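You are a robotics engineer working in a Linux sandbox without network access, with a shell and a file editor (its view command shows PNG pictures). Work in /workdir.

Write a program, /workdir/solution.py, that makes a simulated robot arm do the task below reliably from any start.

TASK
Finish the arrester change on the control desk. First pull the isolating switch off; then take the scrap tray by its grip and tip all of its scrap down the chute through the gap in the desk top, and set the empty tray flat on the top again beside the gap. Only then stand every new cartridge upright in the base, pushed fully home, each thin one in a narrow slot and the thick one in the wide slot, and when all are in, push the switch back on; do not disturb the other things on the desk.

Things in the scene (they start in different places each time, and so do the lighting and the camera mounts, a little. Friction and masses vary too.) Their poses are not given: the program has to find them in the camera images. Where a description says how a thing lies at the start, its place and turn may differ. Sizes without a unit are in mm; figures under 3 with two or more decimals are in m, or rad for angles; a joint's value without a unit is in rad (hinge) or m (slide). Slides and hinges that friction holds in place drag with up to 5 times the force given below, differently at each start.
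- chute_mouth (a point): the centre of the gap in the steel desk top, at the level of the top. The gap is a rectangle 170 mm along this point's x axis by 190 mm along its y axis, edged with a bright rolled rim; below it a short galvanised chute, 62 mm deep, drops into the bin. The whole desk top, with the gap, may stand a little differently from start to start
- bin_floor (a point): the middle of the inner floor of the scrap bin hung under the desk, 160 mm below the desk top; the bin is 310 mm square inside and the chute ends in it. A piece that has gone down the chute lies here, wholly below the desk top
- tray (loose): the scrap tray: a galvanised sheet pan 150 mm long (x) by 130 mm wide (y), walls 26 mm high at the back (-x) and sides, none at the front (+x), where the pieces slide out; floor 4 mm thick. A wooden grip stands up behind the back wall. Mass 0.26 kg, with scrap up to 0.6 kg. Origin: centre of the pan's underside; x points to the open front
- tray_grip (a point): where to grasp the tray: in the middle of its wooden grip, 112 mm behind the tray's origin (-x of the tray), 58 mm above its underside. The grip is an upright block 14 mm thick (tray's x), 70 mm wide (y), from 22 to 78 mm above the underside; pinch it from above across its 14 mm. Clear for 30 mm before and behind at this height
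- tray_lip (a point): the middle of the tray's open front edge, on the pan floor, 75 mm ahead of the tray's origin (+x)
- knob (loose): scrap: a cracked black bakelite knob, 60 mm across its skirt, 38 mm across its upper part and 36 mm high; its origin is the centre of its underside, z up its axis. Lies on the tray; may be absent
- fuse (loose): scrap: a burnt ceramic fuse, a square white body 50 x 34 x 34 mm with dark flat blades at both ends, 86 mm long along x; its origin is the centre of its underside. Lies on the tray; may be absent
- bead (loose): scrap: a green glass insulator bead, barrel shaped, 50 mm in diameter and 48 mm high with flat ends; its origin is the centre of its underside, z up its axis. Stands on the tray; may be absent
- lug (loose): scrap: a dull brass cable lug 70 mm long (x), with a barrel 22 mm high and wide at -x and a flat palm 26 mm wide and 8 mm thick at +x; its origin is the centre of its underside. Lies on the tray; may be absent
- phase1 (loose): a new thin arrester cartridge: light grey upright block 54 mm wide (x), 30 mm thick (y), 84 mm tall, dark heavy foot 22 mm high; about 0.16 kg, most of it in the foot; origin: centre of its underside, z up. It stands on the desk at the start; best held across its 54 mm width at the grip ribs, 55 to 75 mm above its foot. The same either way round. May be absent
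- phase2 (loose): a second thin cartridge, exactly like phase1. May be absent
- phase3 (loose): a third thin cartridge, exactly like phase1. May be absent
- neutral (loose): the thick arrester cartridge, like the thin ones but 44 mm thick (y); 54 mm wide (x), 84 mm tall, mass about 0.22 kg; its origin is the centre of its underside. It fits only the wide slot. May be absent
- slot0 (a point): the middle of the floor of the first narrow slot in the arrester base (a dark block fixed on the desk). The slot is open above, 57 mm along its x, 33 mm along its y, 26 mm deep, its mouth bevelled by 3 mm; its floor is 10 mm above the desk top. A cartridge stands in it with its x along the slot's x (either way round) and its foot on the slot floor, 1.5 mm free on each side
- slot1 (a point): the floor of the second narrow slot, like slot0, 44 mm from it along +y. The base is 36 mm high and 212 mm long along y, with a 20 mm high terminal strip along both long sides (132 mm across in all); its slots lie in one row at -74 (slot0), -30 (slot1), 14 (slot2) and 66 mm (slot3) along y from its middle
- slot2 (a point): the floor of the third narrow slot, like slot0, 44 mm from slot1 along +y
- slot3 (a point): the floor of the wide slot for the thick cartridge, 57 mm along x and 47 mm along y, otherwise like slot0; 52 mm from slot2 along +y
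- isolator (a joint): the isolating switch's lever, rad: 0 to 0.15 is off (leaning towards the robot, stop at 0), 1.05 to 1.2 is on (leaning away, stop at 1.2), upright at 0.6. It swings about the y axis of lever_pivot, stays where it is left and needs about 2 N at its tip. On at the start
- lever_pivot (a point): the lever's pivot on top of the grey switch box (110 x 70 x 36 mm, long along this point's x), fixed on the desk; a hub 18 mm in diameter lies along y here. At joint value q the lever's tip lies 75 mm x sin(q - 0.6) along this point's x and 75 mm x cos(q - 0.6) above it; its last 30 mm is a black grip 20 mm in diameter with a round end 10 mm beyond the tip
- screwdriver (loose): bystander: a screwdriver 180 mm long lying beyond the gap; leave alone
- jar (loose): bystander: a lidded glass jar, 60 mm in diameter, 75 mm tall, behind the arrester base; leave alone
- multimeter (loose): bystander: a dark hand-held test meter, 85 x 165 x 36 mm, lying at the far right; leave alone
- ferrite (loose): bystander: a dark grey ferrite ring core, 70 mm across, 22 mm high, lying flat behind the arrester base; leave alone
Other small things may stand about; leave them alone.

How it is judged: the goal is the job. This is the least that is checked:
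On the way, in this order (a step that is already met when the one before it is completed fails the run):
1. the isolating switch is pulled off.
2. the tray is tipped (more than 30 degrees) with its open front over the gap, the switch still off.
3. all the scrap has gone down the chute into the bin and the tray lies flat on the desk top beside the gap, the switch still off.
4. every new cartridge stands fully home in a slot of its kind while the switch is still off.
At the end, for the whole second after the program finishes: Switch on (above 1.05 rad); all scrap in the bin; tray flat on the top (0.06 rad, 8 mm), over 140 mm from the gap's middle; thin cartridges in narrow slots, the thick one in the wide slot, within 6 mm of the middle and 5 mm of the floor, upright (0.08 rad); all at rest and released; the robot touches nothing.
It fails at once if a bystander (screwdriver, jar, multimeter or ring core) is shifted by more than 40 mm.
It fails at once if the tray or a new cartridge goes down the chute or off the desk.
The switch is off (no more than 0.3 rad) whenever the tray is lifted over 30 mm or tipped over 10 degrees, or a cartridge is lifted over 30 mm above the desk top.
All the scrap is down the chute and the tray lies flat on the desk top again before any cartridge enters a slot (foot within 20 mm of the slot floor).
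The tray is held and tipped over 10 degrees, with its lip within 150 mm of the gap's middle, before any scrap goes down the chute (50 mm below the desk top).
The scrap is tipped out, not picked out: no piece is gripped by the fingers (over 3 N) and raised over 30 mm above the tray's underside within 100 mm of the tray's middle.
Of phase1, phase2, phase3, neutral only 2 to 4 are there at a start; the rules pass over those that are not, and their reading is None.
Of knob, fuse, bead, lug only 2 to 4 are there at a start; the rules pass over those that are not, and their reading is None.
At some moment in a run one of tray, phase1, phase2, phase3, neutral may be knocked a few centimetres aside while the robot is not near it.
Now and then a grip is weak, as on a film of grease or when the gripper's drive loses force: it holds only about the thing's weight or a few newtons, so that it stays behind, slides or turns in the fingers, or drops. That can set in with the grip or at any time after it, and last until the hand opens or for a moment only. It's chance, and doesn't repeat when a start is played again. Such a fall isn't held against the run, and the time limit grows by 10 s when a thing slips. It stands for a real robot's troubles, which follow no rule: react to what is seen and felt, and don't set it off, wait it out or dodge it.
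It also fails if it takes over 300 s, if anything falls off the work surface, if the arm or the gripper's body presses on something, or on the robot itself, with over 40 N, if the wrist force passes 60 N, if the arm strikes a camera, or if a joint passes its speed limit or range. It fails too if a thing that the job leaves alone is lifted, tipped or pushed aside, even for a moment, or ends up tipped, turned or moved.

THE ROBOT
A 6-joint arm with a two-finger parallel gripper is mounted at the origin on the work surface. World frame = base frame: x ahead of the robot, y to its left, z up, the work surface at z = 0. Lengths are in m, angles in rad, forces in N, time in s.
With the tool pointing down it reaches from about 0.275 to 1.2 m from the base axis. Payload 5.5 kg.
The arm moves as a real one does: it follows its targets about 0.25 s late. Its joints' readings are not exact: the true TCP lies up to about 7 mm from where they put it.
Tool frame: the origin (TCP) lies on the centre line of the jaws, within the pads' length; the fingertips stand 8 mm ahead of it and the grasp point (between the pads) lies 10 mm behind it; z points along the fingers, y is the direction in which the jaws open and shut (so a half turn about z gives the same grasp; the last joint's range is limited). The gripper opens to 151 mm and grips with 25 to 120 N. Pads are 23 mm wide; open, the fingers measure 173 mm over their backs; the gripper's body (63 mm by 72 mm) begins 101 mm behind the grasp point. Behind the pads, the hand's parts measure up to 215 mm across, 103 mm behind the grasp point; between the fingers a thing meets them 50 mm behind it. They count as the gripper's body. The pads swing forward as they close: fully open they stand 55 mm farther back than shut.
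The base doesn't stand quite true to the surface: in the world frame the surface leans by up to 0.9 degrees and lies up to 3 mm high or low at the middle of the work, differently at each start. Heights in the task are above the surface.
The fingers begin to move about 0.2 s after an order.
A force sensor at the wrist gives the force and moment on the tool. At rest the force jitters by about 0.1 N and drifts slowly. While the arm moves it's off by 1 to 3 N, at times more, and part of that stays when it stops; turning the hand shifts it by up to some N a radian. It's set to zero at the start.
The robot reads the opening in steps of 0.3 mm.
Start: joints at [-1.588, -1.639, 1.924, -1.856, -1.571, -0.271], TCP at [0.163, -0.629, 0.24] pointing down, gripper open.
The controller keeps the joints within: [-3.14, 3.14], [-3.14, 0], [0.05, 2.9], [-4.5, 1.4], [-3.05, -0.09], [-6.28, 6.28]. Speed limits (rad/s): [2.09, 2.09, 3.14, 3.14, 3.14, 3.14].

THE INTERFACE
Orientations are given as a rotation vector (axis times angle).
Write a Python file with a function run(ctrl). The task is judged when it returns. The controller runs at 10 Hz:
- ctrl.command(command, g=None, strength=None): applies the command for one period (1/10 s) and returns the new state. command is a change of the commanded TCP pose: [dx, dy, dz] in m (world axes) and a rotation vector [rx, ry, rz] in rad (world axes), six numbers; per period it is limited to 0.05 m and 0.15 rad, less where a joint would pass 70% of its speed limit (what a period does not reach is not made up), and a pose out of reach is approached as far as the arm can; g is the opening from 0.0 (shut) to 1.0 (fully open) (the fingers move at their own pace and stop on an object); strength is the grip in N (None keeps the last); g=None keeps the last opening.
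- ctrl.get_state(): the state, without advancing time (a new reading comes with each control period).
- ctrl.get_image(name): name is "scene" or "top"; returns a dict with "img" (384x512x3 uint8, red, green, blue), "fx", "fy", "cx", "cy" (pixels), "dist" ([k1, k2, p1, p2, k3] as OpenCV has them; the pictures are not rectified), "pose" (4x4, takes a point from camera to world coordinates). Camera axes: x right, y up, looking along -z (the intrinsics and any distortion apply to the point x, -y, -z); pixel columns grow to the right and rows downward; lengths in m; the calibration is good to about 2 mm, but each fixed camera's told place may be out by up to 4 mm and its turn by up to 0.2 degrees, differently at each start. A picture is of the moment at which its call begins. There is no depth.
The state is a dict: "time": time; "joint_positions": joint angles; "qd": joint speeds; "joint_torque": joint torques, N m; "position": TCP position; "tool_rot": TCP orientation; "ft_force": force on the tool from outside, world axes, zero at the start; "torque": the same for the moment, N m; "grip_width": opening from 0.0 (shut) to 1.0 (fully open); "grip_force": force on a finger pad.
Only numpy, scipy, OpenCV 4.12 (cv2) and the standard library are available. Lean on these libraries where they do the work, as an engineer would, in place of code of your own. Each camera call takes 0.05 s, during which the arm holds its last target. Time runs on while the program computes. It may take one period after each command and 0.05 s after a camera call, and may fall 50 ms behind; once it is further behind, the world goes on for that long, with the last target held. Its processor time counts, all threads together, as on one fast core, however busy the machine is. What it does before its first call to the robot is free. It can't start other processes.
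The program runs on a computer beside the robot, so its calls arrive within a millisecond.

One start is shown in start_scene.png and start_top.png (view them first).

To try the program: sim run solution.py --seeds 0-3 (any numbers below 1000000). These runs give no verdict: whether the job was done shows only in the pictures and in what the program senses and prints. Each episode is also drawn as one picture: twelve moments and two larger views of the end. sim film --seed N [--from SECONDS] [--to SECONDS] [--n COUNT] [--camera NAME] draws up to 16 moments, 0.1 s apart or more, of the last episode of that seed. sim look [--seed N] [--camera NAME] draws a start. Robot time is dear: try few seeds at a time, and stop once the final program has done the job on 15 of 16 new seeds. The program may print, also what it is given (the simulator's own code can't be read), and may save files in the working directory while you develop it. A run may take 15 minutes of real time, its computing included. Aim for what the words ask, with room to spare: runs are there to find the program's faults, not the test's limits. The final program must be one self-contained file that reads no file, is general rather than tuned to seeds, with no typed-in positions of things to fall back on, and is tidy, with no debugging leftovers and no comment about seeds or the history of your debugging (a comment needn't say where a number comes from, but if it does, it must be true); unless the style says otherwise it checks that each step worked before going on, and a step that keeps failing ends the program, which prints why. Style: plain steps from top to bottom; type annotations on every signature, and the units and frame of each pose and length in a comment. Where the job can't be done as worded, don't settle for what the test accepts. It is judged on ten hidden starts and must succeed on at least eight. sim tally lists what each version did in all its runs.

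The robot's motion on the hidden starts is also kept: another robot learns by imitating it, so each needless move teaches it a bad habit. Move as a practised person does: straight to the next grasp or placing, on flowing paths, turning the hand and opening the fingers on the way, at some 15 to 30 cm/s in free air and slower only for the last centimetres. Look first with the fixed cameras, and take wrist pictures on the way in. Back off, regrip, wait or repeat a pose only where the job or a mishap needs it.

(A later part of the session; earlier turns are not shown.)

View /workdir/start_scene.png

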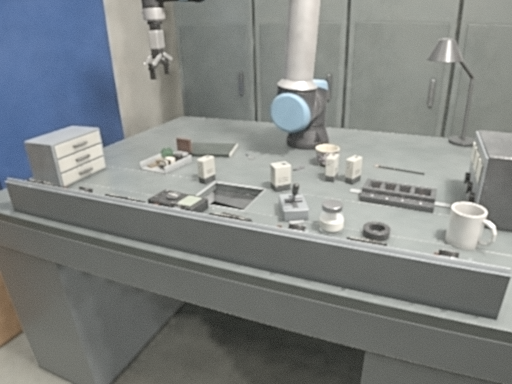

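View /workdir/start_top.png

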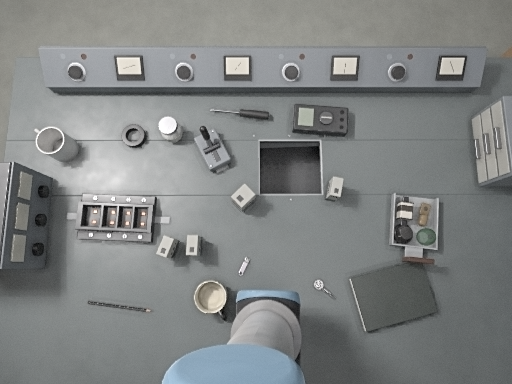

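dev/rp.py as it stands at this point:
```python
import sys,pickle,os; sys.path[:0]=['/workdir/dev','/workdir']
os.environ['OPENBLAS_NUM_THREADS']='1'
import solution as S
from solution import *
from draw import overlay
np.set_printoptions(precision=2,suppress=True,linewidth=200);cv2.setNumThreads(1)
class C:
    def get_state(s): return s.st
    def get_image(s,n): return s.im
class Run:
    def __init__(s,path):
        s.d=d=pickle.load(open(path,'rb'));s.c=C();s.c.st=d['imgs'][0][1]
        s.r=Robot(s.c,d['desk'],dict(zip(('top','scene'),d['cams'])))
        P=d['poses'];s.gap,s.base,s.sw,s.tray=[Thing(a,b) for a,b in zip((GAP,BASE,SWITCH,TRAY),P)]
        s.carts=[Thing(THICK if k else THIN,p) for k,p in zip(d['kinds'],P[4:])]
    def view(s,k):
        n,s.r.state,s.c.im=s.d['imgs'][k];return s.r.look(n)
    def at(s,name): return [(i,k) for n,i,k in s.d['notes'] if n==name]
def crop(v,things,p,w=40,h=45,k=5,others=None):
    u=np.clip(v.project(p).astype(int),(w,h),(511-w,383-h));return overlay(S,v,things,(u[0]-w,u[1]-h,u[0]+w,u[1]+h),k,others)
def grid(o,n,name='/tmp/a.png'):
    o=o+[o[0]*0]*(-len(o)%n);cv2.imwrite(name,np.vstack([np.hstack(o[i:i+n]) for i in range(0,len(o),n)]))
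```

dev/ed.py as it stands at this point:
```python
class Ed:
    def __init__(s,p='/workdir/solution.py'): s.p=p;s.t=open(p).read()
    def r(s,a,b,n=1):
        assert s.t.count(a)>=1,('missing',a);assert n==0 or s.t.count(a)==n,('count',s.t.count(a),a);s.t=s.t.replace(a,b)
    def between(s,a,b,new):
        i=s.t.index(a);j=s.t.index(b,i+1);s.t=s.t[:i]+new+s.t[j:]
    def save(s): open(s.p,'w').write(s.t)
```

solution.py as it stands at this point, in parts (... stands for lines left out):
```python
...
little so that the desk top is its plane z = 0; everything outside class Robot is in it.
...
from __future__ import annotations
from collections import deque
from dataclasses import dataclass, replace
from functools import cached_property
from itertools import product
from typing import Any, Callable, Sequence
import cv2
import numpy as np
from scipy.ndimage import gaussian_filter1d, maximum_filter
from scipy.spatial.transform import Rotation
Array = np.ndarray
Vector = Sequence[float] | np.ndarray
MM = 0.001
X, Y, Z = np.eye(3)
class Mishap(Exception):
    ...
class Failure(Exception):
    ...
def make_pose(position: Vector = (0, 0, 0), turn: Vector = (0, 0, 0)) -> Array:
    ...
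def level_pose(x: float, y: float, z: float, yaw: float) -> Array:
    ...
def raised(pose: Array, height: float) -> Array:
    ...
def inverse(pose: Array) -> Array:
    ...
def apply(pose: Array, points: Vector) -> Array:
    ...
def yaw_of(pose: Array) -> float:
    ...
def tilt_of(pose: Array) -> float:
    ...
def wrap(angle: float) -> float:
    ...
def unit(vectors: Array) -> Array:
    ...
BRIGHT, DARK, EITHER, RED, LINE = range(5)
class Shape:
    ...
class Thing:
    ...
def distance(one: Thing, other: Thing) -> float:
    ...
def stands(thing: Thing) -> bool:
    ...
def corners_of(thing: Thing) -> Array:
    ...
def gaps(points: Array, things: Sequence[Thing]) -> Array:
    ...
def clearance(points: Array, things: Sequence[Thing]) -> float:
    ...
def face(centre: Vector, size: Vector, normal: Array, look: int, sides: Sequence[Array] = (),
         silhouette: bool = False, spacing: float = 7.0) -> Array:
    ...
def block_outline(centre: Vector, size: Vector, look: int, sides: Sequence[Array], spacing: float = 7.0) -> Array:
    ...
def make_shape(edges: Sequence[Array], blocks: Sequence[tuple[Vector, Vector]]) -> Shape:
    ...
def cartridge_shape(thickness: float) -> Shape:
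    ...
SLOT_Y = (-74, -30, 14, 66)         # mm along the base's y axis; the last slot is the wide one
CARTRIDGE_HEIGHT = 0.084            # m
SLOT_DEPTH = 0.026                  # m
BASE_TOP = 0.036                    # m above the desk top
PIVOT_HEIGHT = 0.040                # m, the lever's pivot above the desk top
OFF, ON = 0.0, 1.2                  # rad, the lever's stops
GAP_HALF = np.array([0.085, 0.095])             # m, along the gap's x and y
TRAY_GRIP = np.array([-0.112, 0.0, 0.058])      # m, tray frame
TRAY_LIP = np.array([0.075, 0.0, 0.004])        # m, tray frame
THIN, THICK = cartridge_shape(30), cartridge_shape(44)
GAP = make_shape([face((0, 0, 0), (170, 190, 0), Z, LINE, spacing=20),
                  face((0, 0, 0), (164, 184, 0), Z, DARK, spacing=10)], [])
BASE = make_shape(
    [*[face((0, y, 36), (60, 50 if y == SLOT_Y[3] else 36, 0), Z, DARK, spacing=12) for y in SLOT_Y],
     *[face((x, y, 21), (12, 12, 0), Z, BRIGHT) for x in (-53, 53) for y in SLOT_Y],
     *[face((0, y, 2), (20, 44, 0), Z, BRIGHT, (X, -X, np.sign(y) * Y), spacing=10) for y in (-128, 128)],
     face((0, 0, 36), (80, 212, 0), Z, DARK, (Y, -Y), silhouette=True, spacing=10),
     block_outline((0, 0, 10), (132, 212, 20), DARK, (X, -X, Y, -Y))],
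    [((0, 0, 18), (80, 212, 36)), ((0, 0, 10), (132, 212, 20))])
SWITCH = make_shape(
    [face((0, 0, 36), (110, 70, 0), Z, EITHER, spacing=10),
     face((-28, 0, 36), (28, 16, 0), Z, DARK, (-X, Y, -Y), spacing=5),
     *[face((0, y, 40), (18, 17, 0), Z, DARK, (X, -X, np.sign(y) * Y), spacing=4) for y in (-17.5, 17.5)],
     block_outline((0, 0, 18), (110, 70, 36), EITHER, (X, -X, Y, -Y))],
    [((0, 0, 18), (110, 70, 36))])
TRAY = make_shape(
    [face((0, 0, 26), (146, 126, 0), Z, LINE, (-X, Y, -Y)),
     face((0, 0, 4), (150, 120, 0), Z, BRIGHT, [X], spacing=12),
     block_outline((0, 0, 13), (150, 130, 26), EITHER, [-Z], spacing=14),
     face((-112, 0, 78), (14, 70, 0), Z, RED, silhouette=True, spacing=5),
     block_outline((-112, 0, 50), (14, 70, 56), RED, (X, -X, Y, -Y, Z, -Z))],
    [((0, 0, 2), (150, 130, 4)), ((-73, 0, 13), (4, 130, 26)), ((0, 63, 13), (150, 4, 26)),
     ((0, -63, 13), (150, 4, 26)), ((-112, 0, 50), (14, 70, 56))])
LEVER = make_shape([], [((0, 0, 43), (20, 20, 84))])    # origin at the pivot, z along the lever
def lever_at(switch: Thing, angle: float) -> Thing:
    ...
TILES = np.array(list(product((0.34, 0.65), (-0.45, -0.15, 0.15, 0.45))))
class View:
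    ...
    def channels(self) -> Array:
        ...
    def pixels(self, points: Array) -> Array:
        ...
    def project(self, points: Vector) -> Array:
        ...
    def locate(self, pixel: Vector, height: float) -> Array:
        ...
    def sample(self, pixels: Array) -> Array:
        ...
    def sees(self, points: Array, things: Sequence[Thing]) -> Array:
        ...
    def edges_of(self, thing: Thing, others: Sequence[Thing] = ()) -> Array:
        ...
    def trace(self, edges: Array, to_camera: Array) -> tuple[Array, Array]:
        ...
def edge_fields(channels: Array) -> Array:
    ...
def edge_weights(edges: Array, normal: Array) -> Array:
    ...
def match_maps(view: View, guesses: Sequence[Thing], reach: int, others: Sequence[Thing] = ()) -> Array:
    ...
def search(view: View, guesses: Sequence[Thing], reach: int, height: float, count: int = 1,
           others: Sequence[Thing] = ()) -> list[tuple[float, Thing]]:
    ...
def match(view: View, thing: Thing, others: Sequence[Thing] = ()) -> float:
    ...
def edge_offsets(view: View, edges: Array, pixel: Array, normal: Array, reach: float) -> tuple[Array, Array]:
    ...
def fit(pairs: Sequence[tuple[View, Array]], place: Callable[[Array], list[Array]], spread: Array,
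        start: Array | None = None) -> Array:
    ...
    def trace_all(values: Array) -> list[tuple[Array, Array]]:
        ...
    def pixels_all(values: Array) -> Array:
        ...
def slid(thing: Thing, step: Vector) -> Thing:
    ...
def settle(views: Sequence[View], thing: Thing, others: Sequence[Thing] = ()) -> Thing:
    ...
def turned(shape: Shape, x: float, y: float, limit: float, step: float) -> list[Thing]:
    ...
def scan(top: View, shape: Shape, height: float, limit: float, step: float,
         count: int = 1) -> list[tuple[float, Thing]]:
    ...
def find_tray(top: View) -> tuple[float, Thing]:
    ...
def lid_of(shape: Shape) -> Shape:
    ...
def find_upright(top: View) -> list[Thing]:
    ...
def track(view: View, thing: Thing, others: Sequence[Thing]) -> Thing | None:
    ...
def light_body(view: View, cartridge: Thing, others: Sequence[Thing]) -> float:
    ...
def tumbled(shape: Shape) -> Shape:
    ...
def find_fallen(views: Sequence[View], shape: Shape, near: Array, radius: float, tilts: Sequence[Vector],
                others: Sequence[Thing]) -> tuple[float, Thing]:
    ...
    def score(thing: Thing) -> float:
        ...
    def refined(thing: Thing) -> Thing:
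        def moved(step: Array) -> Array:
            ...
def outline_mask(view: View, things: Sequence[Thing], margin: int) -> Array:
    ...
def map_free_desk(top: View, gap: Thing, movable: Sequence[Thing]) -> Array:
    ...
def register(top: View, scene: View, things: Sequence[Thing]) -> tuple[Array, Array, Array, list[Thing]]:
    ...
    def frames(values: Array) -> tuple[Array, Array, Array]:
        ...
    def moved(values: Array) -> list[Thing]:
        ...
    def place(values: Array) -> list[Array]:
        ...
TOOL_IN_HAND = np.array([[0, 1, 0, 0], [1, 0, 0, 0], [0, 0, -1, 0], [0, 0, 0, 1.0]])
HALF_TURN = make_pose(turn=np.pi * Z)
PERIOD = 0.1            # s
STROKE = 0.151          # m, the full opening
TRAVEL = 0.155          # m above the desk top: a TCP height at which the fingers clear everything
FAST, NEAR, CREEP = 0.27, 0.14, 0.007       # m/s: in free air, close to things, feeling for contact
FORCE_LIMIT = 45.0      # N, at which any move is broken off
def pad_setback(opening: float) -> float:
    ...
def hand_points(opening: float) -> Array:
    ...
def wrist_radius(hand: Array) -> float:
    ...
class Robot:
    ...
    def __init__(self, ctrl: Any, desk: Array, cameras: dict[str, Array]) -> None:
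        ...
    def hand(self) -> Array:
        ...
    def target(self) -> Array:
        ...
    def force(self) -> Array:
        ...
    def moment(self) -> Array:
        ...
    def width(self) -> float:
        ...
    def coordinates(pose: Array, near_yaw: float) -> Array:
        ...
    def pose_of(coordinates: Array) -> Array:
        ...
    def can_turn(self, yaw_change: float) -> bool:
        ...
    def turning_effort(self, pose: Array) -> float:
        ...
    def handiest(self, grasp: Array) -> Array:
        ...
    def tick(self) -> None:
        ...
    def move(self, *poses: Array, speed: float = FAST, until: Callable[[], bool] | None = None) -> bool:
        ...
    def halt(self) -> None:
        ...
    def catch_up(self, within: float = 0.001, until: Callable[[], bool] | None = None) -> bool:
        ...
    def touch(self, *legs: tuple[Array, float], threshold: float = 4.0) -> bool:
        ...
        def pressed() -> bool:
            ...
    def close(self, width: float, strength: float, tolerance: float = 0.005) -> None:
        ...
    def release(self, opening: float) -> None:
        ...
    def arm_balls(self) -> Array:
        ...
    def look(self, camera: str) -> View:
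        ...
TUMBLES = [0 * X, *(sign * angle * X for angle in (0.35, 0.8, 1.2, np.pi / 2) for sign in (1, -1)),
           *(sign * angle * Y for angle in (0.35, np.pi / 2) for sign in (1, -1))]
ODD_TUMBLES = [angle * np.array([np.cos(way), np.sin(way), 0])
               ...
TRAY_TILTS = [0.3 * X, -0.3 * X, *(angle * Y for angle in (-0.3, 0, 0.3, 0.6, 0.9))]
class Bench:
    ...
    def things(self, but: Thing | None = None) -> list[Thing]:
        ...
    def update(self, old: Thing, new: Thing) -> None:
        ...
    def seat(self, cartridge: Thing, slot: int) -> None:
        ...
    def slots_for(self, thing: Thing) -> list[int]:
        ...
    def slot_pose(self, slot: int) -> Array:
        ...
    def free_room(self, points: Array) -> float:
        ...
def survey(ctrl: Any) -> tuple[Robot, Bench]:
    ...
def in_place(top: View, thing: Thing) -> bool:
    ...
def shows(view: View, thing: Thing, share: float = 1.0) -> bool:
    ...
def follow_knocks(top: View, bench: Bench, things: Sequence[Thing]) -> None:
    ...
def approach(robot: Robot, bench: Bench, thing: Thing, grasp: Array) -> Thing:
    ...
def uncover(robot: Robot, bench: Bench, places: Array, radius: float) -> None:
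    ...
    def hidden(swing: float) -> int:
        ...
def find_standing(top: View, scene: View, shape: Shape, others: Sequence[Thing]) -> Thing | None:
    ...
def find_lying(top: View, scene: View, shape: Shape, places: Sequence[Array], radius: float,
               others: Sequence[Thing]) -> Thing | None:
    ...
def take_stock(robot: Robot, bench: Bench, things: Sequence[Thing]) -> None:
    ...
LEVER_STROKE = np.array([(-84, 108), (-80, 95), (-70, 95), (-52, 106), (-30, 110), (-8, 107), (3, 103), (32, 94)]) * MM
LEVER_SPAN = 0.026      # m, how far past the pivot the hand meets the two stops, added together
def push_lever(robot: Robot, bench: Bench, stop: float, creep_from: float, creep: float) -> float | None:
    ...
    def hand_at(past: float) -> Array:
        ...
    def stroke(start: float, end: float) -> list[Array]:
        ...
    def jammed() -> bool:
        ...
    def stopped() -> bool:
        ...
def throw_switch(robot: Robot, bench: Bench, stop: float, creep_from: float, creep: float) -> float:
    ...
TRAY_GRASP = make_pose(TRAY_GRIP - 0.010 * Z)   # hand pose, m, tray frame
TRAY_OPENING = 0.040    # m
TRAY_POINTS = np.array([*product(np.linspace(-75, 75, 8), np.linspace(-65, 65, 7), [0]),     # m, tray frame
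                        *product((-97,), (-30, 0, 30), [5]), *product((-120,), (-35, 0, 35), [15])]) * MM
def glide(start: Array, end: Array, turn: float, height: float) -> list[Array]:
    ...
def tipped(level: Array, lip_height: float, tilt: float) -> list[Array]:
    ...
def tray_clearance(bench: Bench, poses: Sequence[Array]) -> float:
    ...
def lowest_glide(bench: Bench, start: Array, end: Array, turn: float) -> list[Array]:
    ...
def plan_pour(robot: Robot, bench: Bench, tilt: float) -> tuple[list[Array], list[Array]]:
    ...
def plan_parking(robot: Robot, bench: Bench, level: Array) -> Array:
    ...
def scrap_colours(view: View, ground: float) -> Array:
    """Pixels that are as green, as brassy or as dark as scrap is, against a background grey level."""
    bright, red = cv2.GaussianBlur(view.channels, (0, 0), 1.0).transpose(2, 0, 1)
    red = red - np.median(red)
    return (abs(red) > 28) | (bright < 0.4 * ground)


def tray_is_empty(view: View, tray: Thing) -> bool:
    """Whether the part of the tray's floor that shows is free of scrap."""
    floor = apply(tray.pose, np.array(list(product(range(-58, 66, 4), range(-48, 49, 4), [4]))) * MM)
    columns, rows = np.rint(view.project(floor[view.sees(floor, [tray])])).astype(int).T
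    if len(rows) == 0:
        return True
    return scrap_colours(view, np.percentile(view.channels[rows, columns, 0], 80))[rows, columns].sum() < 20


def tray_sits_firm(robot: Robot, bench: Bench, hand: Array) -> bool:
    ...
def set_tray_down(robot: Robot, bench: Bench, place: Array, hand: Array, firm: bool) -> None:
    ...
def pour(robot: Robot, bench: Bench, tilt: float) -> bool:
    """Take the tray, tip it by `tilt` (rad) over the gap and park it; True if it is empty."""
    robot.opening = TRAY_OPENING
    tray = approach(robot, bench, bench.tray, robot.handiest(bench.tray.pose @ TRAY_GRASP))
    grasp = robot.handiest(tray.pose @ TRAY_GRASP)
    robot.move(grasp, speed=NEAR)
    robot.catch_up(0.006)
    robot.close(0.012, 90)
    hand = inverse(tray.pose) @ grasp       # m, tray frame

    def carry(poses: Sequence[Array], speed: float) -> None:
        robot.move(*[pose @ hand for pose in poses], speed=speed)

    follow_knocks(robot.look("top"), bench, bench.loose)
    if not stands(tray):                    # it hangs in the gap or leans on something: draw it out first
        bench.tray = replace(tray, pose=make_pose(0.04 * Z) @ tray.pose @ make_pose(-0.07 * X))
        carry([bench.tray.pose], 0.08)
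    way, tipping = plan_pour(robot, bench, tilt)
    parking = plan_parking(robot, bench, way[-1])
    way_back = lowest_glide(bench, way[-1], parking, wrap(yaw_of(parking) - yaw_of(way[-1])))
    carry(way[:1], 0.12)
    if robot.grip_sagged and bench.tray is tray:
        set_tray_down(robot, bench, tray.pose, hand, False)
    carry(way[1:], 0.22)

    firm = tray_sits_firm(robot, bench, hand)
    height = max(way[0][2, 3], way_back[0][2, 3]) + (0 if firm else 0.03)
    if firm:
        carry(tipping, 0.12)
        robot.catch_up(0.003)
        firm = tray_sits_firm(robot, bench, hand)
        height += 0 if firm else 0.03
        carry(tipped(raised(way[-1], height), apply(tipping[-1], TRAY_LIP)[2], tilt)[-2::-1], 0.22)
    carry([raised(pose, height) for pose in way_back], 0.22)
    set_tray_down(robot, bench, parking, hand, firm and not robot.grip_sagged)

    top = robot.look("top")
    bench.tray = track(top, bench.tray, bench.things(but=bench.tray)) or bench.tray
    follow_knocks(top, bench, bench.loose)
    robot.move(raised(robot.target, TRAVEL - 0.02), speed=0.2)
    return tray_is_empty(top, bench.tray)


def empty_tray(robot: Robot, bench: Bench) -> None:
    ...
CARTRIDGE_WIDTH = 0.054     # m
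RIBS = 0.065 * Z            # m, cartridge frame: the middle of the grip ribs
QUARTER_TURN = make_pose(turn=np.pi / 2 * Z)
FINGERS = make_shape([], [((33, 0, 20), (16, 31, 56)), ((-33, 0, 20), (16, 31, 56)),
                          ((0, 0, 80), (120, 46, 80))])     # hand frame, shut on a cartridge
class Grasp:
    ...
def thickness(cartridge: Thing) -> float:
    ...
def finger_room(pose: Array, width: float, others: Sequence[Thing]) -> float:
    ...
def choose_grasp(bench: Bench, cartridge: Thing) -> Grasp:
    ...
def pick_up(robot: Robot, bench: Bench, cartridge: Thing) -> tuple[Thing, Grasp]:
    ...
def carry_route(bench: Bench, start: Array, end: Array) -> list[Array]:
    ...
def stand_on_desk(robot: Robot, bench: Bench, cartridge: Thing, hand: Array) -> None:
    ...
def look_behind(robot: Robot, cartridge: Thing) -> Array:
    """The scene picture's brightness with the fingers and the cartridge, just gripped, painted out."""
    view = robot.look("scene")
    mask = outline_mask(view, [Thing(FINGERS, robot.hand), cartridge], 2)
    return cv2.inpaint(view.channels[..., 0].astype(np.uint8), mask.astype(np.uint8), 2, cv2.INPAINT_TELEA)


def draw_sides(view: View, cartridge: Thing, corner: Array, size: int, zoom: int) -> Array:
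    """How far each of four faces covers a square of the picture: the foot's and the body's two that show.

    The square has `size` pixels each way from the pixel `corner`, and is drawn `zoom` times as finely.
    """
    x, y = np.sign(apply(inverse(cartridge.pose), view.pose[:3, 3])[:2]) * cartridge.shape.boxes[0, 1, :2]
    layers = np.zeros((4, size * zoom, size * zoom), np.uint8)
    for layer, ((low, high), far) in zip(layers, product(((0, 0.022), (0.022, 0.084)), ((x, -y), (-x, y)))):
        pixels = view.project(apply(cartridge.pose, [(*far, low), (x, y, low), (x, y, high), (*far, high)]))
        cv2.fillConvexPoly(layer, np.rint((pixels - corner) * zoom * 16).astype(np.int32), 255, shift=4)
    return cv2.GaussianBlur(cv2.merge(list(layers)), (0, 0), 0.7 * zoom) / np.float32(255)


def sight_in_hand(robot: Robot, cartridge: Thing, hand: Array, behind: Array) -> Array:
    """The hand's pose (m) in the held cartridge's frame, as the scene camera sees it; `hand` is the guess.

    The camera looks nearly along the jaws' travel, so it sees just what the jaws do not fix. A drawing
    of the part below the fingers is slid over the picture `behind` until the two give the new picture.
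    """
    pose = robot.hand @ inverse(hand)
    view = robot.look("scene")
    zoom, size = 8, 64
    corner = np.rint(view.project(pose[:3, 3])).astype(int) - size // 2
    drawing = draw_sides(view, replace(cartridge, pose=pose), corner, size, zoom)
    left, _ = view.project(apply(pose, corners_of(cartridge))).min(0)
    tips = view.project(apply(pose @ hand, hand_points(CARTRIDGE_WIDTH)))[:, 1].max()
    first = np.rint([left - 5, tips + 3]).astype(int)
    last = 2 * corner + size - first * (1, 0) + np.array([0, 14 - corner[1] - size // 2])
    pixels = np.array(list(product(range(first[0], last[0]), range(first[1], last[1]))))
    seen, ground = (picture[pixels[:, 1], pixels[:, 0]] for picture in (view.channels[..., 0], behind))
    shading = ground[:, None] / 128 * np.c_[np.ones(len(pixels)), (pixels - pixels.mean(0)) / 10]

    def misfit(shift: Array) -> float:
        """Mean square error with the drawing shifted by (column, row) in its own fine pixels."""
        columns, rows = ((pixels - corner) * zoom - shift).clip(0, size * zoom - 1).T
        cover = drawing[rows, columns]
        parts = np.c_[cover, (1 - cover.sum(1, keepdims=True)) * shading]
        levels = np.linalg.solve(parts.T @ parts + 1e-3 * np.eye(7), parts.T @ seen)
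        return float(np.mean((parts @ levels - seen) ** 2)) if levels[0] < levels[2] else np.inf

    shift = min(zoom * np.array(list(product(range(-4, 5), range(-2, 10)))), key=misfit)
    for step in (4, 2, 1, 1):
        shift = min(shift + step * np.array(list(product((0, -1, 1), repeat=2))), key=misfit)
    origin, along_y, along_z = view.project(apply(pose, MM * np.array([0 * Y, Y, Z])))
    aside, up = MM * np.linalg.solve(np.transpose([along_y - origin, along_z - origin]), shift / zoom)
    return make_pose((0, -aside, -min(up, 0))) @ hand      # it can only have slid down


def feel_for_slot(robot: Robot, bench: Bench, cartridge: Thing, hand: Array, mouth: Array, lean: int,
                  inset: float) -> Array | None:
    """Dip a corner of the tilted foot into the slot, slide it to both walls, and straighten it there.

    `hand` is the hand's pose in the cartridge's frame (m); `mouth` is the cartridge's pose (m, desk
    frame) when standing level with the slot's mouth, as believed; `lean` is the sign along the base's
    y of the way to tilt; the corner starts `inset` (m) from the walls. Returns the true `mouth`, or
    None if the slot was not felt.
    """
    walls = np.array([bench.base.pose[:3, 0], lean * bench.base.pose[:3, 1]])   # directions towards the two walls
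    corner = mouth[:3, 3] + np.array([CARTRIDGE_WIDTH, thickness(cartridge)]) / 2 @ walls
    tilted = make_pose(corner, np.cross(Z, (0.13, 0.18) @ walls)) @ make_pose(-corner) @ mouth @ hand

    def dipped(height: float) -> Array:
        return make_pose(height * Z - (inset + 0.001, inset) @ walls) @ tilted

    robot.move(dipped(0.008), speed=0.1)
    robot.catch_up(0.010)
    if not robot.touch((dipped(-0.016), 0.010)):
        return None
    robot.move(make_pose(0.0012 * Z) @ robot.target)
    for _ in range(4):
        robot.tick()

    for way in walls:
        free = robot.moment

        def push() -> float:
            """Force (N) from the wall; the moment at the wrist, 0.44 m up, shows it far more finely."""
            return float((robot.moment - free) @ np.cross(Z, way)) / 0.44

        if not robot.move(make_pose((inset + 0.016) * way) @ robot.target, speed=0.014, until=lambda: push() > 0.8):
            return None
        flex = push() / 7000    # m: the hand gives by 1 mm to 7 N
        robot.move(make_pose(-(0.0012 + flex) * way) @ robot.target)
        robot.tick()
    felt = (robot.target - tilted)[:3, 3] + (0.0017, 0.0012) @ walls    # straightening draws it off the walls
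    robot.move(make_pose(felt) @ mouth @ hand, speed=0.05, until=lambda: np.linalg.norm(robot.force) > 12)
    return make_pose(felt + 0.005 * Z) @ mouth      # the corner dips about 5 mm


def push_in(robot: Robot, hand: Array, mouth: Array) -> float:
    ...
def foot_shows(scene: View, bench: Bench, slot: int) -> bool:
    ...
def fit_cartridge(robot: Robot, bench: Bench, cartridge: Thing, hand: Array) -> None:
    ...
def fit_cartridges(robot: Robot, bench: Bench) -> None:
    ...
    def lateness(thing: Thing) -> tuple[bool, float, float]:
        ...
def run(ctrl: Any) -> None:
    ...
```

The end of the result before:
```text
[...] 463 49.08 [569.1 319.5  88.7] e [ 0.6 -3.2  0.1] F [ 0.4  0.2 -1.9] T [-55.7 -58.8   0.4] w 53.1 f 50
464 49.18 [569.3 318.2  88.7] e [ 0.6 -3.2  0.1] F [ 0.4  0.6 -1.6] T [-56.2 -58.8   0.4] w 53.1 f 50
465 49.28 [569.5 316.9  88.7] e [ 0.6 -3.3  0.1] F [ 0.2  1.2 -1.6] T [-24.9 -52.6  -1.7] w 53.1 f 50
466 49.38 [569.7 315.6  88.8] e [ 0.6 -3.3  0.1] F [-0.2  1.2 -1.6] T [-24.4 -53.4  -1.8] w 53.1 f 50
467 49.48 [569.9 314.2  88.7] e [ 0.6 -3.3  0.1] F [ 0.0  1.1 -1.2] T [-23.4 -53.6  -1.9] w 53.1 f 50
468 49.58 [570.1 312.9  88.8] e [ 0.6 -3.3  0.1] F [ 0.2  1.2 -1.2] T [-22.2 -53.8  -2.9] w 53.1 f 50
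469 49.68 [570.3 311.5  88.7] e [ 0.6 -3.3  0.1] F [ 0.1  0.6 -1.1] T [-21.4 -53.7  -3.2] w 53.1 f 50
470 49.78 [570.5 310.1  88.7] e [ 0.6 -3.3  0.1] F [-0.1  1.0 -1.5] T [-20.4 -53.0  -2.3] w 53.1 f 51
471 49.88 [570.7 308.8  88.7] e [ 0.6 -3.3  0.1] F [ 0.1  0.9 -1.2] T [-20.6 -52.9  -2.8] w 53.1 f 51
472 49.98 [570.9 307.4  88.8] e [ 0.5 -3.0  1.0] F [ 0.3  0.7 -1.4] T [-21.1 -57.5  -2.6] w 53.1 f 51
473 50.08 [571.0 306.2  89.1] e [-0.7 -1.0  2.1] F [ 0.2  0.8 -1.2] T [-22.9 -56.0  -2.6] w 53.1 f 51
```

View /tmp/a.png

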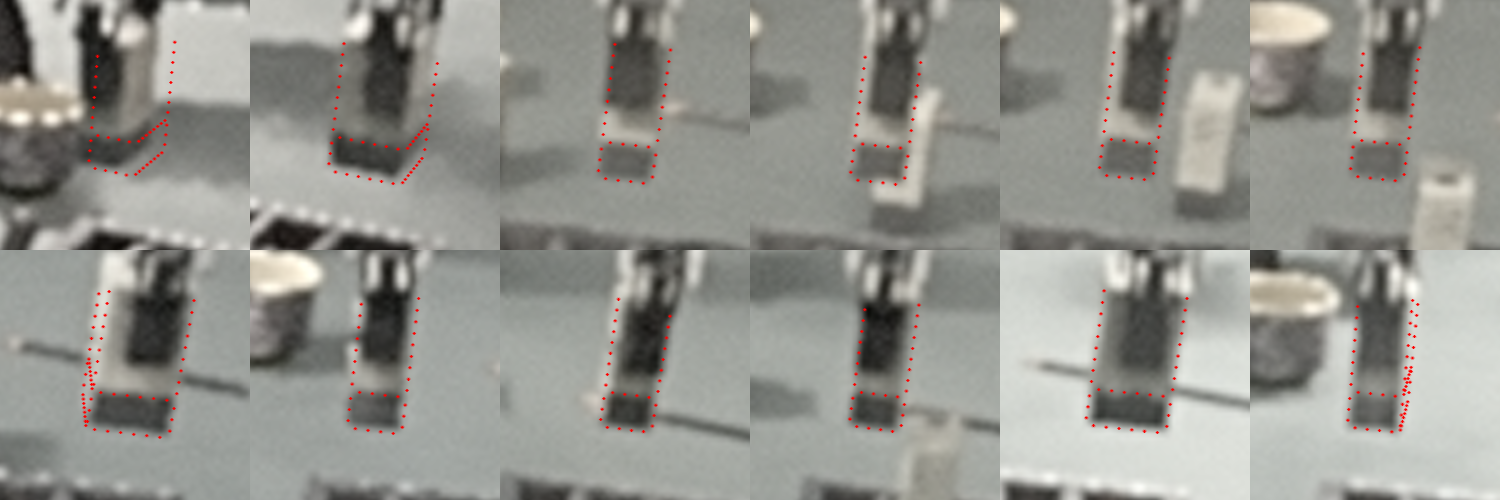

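```bash
cd /workdir && cat > dev/t22.py <<'E'
from rp import *
import glob
cases=[]
for f in sorted(glob.glob('data/b2/run*.pkl'))+['data/drops/run%d.pkl'%s for s in(19,22,23)]+sorted(glob.glob('data/b3/run*.pkl')):
    R=Run(f);N=R.d['notes'];ref=None
    for j,(n,io,k) in enumerate(N):
        if n!='sight_in_hand_io': continue
        kb=max(q for q in range(k-1) if R.d['imgs'][q][0]=='scene');R.view(kb)
        shape=THICK if io[0] else THIN;c=Thing(shape,R.r.hand@inverse(io[1]))
        if c.pose[2,3]>.06: c=Thing(shape,raised(c.pose,0))
        beh=look_behind(R.r,c)
        v=R.view(k-1);H=R.r.hand;pose=H@inverse(io[1]);sg=np.sign(pose[:3,1]@R.base.pose[:3,1])
        old=(inverse(pose)@H@inverse(io[2]))[1,3]*1e3*sg
        nxt=[]
        for x in N[j+1:]:
            if x[0]=='sight_in_hand': break
            nxt.append(x)
        fe=[x for x in nxt if x[0]=='feel_for_slot_io' and x[1][2] is not None];truth=np.nan;exact=False
        if fe:
            felt=apply(inverse(R.base.pose),fe[0][1][2][:3,3])*1e3;ref=felt[1]-min(SLOT_Y,key=lambda y:abs(y-felt[1]));truth=old-ref;exact=True
        elif any(x[0]=='foot_shows' for x in nxt) and ref is not None: truth=old-ref
        if not np.isnan(truth): cases.append((f,v,pose,shape,io[1],beh,sg,truth,exact))
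def draw(view,pose,t,corner,size,zoom,sig,inset,fh):
    sx,sy=np.sign(apply(inverse(pose),view.pose[:3,3])[:2]);layers=np.zeros((4,size*zoom,size*zoom),np.uint8)
    for layer,((low,high,i),far) in zip(layers,product(((0,fh,inset),(fh,.084,0)),((1,-1),(-1,1)))):
        x,y=sx*(.027-i),sy*(t/2-i);far=(far[0]*x,far[1]*y)
        p=view.project(apply(pose,[(*far,low),(x,y,low),(x,y,high),(*far,high)]))
        cv2.fillConvexPoly(layer,np.rint((p-corner)*zoom*16).astype(np.int32),255,shift=4)
    return cv2.GaussianBlur(cv2.merge(list(layers)),(0,0),sig*zoom)/np.float32(255)
def sight(view,pose,shape,hand,behind,rows=0,rob=0,gam=1,inset=0,sig=.7,fh=.022,plane=0,tip=3,marg=5):
    zoom,size=8,64;cart=Thing(shape,pose)
    corner=np.rint(view.project(pose[:3,3])).astype(int)-size//2
    drawing=draw(view,pose,thickness(cart),corner,size,zoom,sig,inset,fh)
    out=view.project(apply(pose,corners_of(cart)[::2]));tips=view.project(apply(pose@hand,hand_points(.054)))[:,1].max()
    first=np.rint([out[:,0].min()-marg,tips+tip]).astype(int);last=np.rint(out.max(0)+(marg+1,10)).astype(int)
    pixels=np.array(list(product(range(first[0],last[0]),range(first[1],last[1]))))
    seen,ground=(128*(p[pixels[:,1],pixels[:,0]].clip(0)/128.)**gam for p in(view.channels[...,0],behind))
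    u=(pixels-pixels.mean(0))/10;B=np.c_[np.ones(len(u)),u]
    if rows:
        r=pixels[:,1]-first[1];B=np.c_[np.maximum(1-abs(r[:,None]/rows-np.arange(r.max()//rows+2)),0),u[:,0],u[:,0]*u[:,1]]
    sh=ground[:,None]/128*B
    if plane: sh=np.c_[sh,np.ones(len(u)),u]
    def misfit(shift):
        c,r=((pixels-corner)*zoom-shift).clip(0,size*zoom-1).T;cover=drawing[r,c]
        P=np.c_[cover,(1-cover.sum(1,keepdims=True))*sh];I=1e-3*np.eye(P.shape[1])
        l=np.linalg.solve(P.T@P+I,P.T@seen);e=P@l-seen
        if rob:
            w=1/(1+(e/rob)**2);l=np.linalg.solve(P.T*w@P+I,P.T*w@seen);e=P@l-seen
            return np.log1p((e/rob)**2).mean() if l[0]<l[2] else np.inf
        return (e**2).mean() if l[0]<l[2] else np.inf
    shift=min(zoom*np.array(list(product(range(-4,5),range(-2,8)))),key=misfit)
    for step in(4,2,1,1): shift=min(shift+step*np.array(list(product((0,-1,1),repeat=2))),key=misfit)
    o,ay,az=view.project(apply(pose,MM*np.array([0*Y,Y,Z])))
    return np.linalg.solve(np.transpose([ay-o,az-o]),shift/zoom)
def ev(**k):
    E={};U=[]
    for f,v,pose,shape,hand,beh,sg,truth,exact in cases:
        a,up=sight(v,pose,shape,hand,beh,**k);E.setdefault(f,[]).append((a*sg-truth,exact));U.append(up)
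    D=[(e[i][0]-e[0][0],e[i][1]) for e in E.values() for i in range(1,len(e))]
    d=np.array([x for x,ex in D if ex]);n=np.array([x for x,ex in D if not ex])
    print(k,'exact rms %.2f med %.2f >1.4: %d/%d | direct rms %.2f | bias rms %.2f up %.1f+-%.1f'%(np.sqrt((d**2).mean()),np.median(abs(d)),(abs(d)>1.4).sum(),len(d),np.sqrt((n**2).mean()),np.sqrt(np.mean([e[0][0]**2 for e in E.values()])),np.median(U),np.std(U)),d.round(1))
if __name__=='__main__':
  for k in ({},dict(rows=3),dict(rob=12),dict(rows=3,rob=12),dict(plane=1),dict(gam=2),dict(inset=.001),dict(rows=3,inset=.001),dict(rows=3,inset=.001,rob=12),dict(rows=3,inset=.001,fh=.02),dict(rows=3,inset=.001,sig=.5),dict(rows=3,inset=.001,tip=2),dict(rows=3,inset=.001,gam=2),dict(rows=3,inset=.001,plane=1)): ev(**k)
E
python3 dev/t22.py
```

```text
{} exact rms 1.02 med 0.76 >1.4: 3/12 | direct rms 0.82 | bias rms 2.00 up 0.9+-2.2 [-0.7  1.3  1.7  0.5  0.8 -1.  -0.1  1.5 -0.5 -0.8  0.   1.6]
{'rows': 3} exact rms 1.22 med 0.75 >1.4: 3/12 | direct rms 1.05 | bias rms 2.00 up 0.9+-2.1 [-0.7  2.3  1.7  0.5  0.7 -1.  -0.1  1.  -0.5 -0.8  0.   2.3]
{'rob': 12} exact rms 4.16 med 0.60 >1.4: 4/12 | direct rms 1.12 | bias rms 2.14 up 1.2+-3.9 [-0.5  2.2  1.7  0.5  0.3 -2.8  0.3  1.  -0.5  0.   0.7 13.8]
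{'rows': 3, 'rob': 12} exact rms 1.28 med 0.72 >1.4: 3/12 | direct rms 1.11 | bias rms 2.19 up 1.2+-2.0 [-0.5  0.8  1.7  0.5 -0.5 -2.8 -0.2  0.6 -0.8 -0.7  0.7  2.4]
{'plane': 1} exact rms 1.07 med 0.59 >1.4: 2/12 | direct rms 0.83 | bias rms 1.99 up 0.9+-2.1 [-0.7  2.7  1.7  0.5  0.7 -1.  -0.1  1.  -0.5 -0.4  0.   0.3]
{'gam': 2} exact rms 3.53 med 0.91 >1.4: 3/12 | direct rms 1.28 | bias rms 3.96 up 0.9+-2.2 [ -0.7 -11.7   1.3   0.5   1.2  -1.   -0.1   1.5  -0.5  -0.8  -0.    2. ]
{'inset': 0.001} exact rms 0.82 med 0.71 >1.4: 1/12 | direct rms 1.05 | bias rms 1.91 up 0.7+-2.2 [-0.7  0.5  1.   0.5  0.8 -1.  -0.1  0.6 -0.8 -0.8 -0.3  1.7]
{'rows': 3, 'inset': 0.001} exact rms 1.07 med 0.73 >1.4: 1/12 | direct rms 1.15 | bias rms 1.90 up 0.6+-2.0 [-0.7  0.8  1.3  0.5 -0.1 -1.  -0.5  0.6 -0.8 -0.8 -0.3  2.7]
{'rows': 3, 'inset': 0.001, 'rob': 12} exact rms 0.89 med 0.57 >1.4: 1/12 | direct rms 0.91 | bias rms 1.79 up 0.8+-2.0 [-0.8  0.4  1.3  0.5 -0.9 -1.  -0.1  0.6 -0.5 -0.4  0.   2. ]
{'rows': 3, 'inset': 0.001, 'fh': 0.02} exact rms 1.02 med 0.76 >1.4: 1/12 | direct rms 1.05 | bias rms 1.87 up 1.4+-1.8 [-0.7  1.2  1.   0.5 -0.1 -1.  -0.1  0.7 -0.8 -0.8 -0.4  2.5]
{'rows': 3, 'inset': 0.001, 'sig': 0.5} exact rms 0.88 med 0.58 >1.4: 1/12 | direct rms 0.96 | bias rms 1.79 up 0.5+-2.1 [-0.6  1.2  1.3  0.5  0.3 -0.7 -0.2  0.6 -0.5 -0.5 -0.3  2. ]
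{'rows': 3, 'inset': 0.001, 'tip': 2} exact rms 0.88 med 0.63 >1.4: 1/12 | direct rms 1.23 | bias rms 1.89 up 0.5+-2.1 [-0.7  1.2  0.9  0.5 -0.1 -1.   0.3  0.6 -0.5 -0.8 -0.4  1.9]
{'rows': 3, 'inset': 0.001, 'gam': 2} exact rms 1.16 med 0.68 >1.4: 1/12 | direct rms 1.27 | bias rms 1.79 up 0.6+-2.1 [-1.   0.5 -0.1  0.5 -0.1 -0.7 -0.1  0.7 -0.9 -0.8 -0.7  3.4]
{'rows': 3, 'inset': 0.001, 'plane': 1} exact rms 0.79 med 0.64 >1.4: 1/12 | direct rms 0.94 | bias rms 1.89 up 0.6+-2.0 [-0.7  1.6  1.   0.5  0.3 -1.  -0.5  0.2 -0.8 -0.8 -0.3  0.6]
```

```bash
cd /workdir && cat > dev/t23.py <<'E'
from t22 import *
for k in (dict(inset=.001,plane=1),dict(inset=.001,plane=1,marg=6),dict(inset=.001,plane=1,marg=7),dict(inset=.001,plane=1,sig=.55,marg=6),dict(inset=.001,plane=1,sig=.55,marg=6,rows=4),dict(inset=.001,plane=1,sig=.55,marg=6,rows=4,tip=2),dict(inset=.0007,plane=1,sig=.55,marg=6,rows=4),dict(inset=.0015,plane=1,sig=.55,marg=6,rows=4)): ev(**k)
E
python3 dev/t23.py
```

```text
{'inset': 0.001, 'plane': 1} exact rms 0.86 med 0.46 >1.4: 1/12 | direct rms 1.02 | bias rms 1.87 up 0.6+-2.0 [-0.7  2.3  1.   0.5 -0.1 -1.  -0.1  0.2 -0.5 -0.4 -0.3  0.3]
{'inset': 0.001, 'plane': 1, 'marg': 6} exact rms 0.81 med 0.46 >1.4: 1/12 | direct rms 0.93 | bias rms 1.86 up 0.7+-2.0 [-0.7  1.9  1.3  0.5 -0.1 -1.  -0.1  0.2 -0.5 -0.4 -0.3  0.3]
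{'inset': 0.001, 'plane': 1, 'marg': 7} exact rms 0.82 med 0.47 >1.4: 1/12 | direct rms 0.89 | bias rms 1.86 up 0.7+-2.1 [-0.7  1.9  1.3  0.5 -0.1 -1.  -0.1  0.2 -0.5 -0.5 -0.3  0.3]
{'inset': 0.001, 'plane': 1, 'sig': 0.55, 'marg': 6} exact rms 0.76 med 0.51 >1.4: 1/12 | direct rms 0.89 | bias rms 1.84 up 0.6+-2.0 [-0.7  1.9  1.   0.5  0.7 -0.7 -0.1  0.2 -0.5 -0.4 -0.3  0.3]
{'inset': 0.001, 'plane': 1, 'sig': 0.55, 'marg': 6, 'rows': 4} exact rms 0.69 med 0.51 >1.4: 1/12 | direct rms 0.85 | bias rms 1.79 up 0.6+-2.1 [-0.7  1.6  1.   0.5  0.3 -0.7 -0.2  0.2 -0.5 -0.5 -0.3  0.6]
{'inset': 0.001, 'plane': 1, 'sig': 0.55, 'marg': 6, 'rows': 4, 'tip': 2} exact rms 0.59 med 0.49 >1.4: 0/12 | direct rms 0.95 | bias rms 1.82 up 0.5+-2.1 [-0.7  1.2  0.6  0.5  0.3 -0.7  0.3  0.2 -0.5 -0.8 -0.3 -0.4]
{'inset': 0.0007, 'plane': 1, 'sig': 0.55, 'marg': 6, 'rows': 4} exact rms 0.82 med 0.59 >1.4: 1/12 | direct rms 0.92 | bias rms 1.84 up 0.7+-2.1 [-1.   1.5  1.3  0.5  0.3 -1.  -0.2  0.6 -0.5 -0.8 -0.4  0.6]
{'inset': 0.0015, 'plane': 1, 'sig': 0.55, 'marg': 6, 'rows': 4} exact rms 0.66 med 0.65 >1.4: 0/12 | direct rms 0.84 | bias rms 1.72 up 0.6+-2.0 [-0.7  1.2 -0.1  0.1  0.3 -1.   0.2  0.2 -0.8 -0.8 -0.7  0.6]
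```

```bash
cd /workdir && python3 - <<'E'
import sys; sys.path.insert(0,'dev')
from ed import Ed
e=Ed()
e.between('def draw_sides','def feel_for_slot','''def draw_sides(view: View, cartridge: Thing, corner: Array, size: int, zoom: int) -> Array:
    """How far each of four faces covers a square of the picture: the two that show of the foot and of the body.

    The square runs `size` pixels each way from the pixel `corner`, and is drawn `zoom` times as finely.
    """
    facing = np.sign(apply(inverse(cartridge.pose), view.pose[:3, 3])[:2])
    layers = []
    for low, high, inset in ((0, 0.022, 0.001), (0.022, CARTRIDGE_HEIGHT, 0)):      # m, cartridge frame
        x, y = facing * (cartridge.shape.boxes[0, 1, :2] - inset)
        for far in ((x, -y), (-x, y)):
            pixels = view.project(apply(cartridge.pose, [(*far, low), (x, y, low), (x, y, high), (*far, high)]))
            layers.append(np.zeros((size * zoom, size * zoom), np.uint8))
            cv2.fillConvexPoly(layers[-1], np.rint((pixels - corner) * zoom * 16).astype(np.int32), 255, shift=4)
    return cv2.GaussianBlur(cv2.merge(layers), (0, 0), 0.55 * zoom) / np.float32(255)


def sight_in_hand(robot: Robot, cartridge: Thing, hand: Array, behind: Array) -> Array:
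    """The hand's pose (m) in the held cartridge's frame, as the scene camera sees it; `hand` is the guess.

    The camera looks nearly along the jaws' travel, so it sees just what the jaws do not fix. A drawing
    of the part below the fingers is slid over the picture `behind` until the two give the new picture.
    """
    pose = robot.hand @ inverse(hand)
    view = robot.look("scene")
    zoom, size = 8, 56
    corner = np.rint(view.project(pose[:3, 3])).astype(int) - size // 2
    drawing = draw_sides(view, replace(cartridge, pose=pose), corner, size, zoom)

    sole = view.project(apply(pose, corners_of(cartridge) * (1, 1, 0)))
    tips = view.project(apply(pose @ hand, hand_points(CARTRIDGE_WIDTH)))
    first, last = (sole[:, 0].min() - 6, tips[:, 1].max() + 2), sole.max(0) + (7, 10)
    pixels = np.array(list(product(*map(np.arange, np.rint(first), np.rint(last))))).astype(int)
    seen, ground = (picture[pixels[:, 1], pixels[:, 0]] for picture in (view.channels[..., 0], behind))
    u, v = (pixels - pixels.min(0)).T / 4
    bands = np.maximum(1 - abs(v[:, None] - np.arange(v.max() + 1)), 0)     # the hand's shadow falls in bands
    backdrop = np.c_[ground[:, None] / 128 * np.c_[bands, u, u * v], u, v, np.ones_like(u)]

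    def misfit(shift: Array) -> float:
        """Mean square error with the drawing shifted by (column, row) in its own fine pixels."""
        columns, rows = ((pixels - corner) * zoom - shift).clip(0, size * zoom - 1).T
        cover = drawing[rows, columns]
        parts = np.c_[cover, (1 - cover.sum(1, keepdims=True)) * backdrop]
        levels = np.linalg.solve(parts.T @ parts + 1e-3 * np.eye(parts.shape[1]), parts.T @ seen)
        return float(np.mean((parts @ levels - seen) ** 2)) if levels[0] < levels[2] else np.inf    # a dark foot

    shift = min(zoom * np.array(list(product(range(-4, 5), range(-2, 10)))), key=misfit)
    for step in (4, 2, 1, 1):
        shift = min(shift + step * np.array(list(product((0, -1, 1), repeat=2))), key=misfit)
    origin, along_y, along_z = view.project(apply(pose, MM * np.array([0 * Y, Y, Z])))
    aside, up = MM * np.linalg.solve(np.transpose([along_y - origin, along_z - origin]), shift / zoom)
    return make_pose((0, -aside, -min(up, 0))) @ hand      # it can only have slid down


''')
e.save()
E
cat > dev/t24.py <<'E'
from t22 import *
import time
E={}
for f,v,pose,shape,hand,beh,sg,truth,exact in cases:
    class Rb: pass
    r=Rb();r.hand=pose@hand;r.look=lambda n:v
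    t=time.time();h=sight_in_hand(r,Thing(shape,pose),hand,beh);t=time.time()-t
    E.setdefault(f,[]).append(round(float((hand@inverse(h))[1,3]*1e3*sg-truth),1))
print(E,t)
E
python3 dev/t24.py
cat > dev/t25.py <<'E'
from rp import *
import glob
def info(v,tray):
    floor=apply(tray.pose,np.array(list(product(range(-58,66,4),range(-48,49,4),[4])))*MM);vis=v.sees(floor,[tray])
    c,r=np.rint(v.project(floor[vis])).astype(int).T
    im=v.shot['img'][:,:,::-1].copy()
    if len(r)==0: return im,0,0
    m=scrap_colours(v,np.percentile(v.channels[r,c,0],80))[r,c]
    return im,vis.mean(),m.sum()
o=[]
for f in sorted(glob.glob('data/b2/run*.pkl')):
    R=Run(f)
    for i,k in R.at('tray_is_empty'):
        v=R.view(k-1);H=R.r.hand;tr=max((Thing(TRAY,raised(H@h@inverse(TRAY_GRASP),0)) for h in(np.eye(4),HALF_TURN)),key=lambda t:match_maps(v,[t],2).max())
        im,vis,m=info(v,tr);print(f,'%.2f'%vis,m,'match %.2f'%match_maps(v,[tr],2).max())
        o.append(crop(v,[],tr.pose[:3,3],40,40,3))
        v=R.view(0);o.append(crop(v,[],R.tray.pose[:3,3],40,40,3))
grid(o,8)
E
python3 dev/t25.py
```

View /tmp/a.png

```text
{'data/b2/run1.pkl': [-3.5, -4.1], 'data/b2/run10.pkl': [-0.4, -0.8], 'data/b2/run11.pkl': [-0.1, 1.1], 'data/b2/run12.pkl': [1.0, 0.6], 'data/b2/run13.pkl': [-0.7, -0.3], 'data/b2/run14.pkl': [0.5, -1.7], 'data/b2/run15.pkl': [0.2, 0.7], 'data/b2/run2.pkl': [-3.3, -2.8], 'data/b2/run4.pkl': [0.3, 0.6], 'data/b2/run5.pkl': [1.9, 0.5, 0.7, 1.2], 'data/b2/run6.pkl': [0.3, 0.1, -1.2, 0.2], 'data/b2/run7.pkl': [4.0, 4.2, 4.1], 'data/b2/run8.pkl': [3.1, 2.7, 2.3], 'data/b2/run9.pkl': [-1.5, -1.8], 'data/drops/run19.pkl': [0.4, 0.8, 0.4], 'data/drops/run22.pkl': [-0.2, -0.6], 'data/drops/run23.pkl': [0.4, -0.4, -0.1]} 0.02097153663635254
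data/b2/run1.pkl 0.87 0 match 0.31
data/b2/run10.pkl 1.00 0 match 0.82
data/b2/run11.pkl 1.00 0 match 0.79
data/b2/run12.pkl 1.00 0 match 0.63
data/b2/run13.pkl 1.00 0 match 0.84
data/b2/run14.pkl 1.00 0 match 0.83
data/b2/run15.pkl 1.00 0 match 0.76
data/b2/run2.pkl 1.00 0 match 0.83
data/b2/run4.pkl 1.00 0 match 0.37
data/b2/run5.pkl 1.00 0 match 0.85
data/b2/run6.pkl 1.00 0 match 0.85
data/b2/run7.pkl 0.89 0 match 0.73
data/b2/run8.pkl 1.00 0 match 0.85
data/b2/run9.pkl 1.00 0 match 0.84
```

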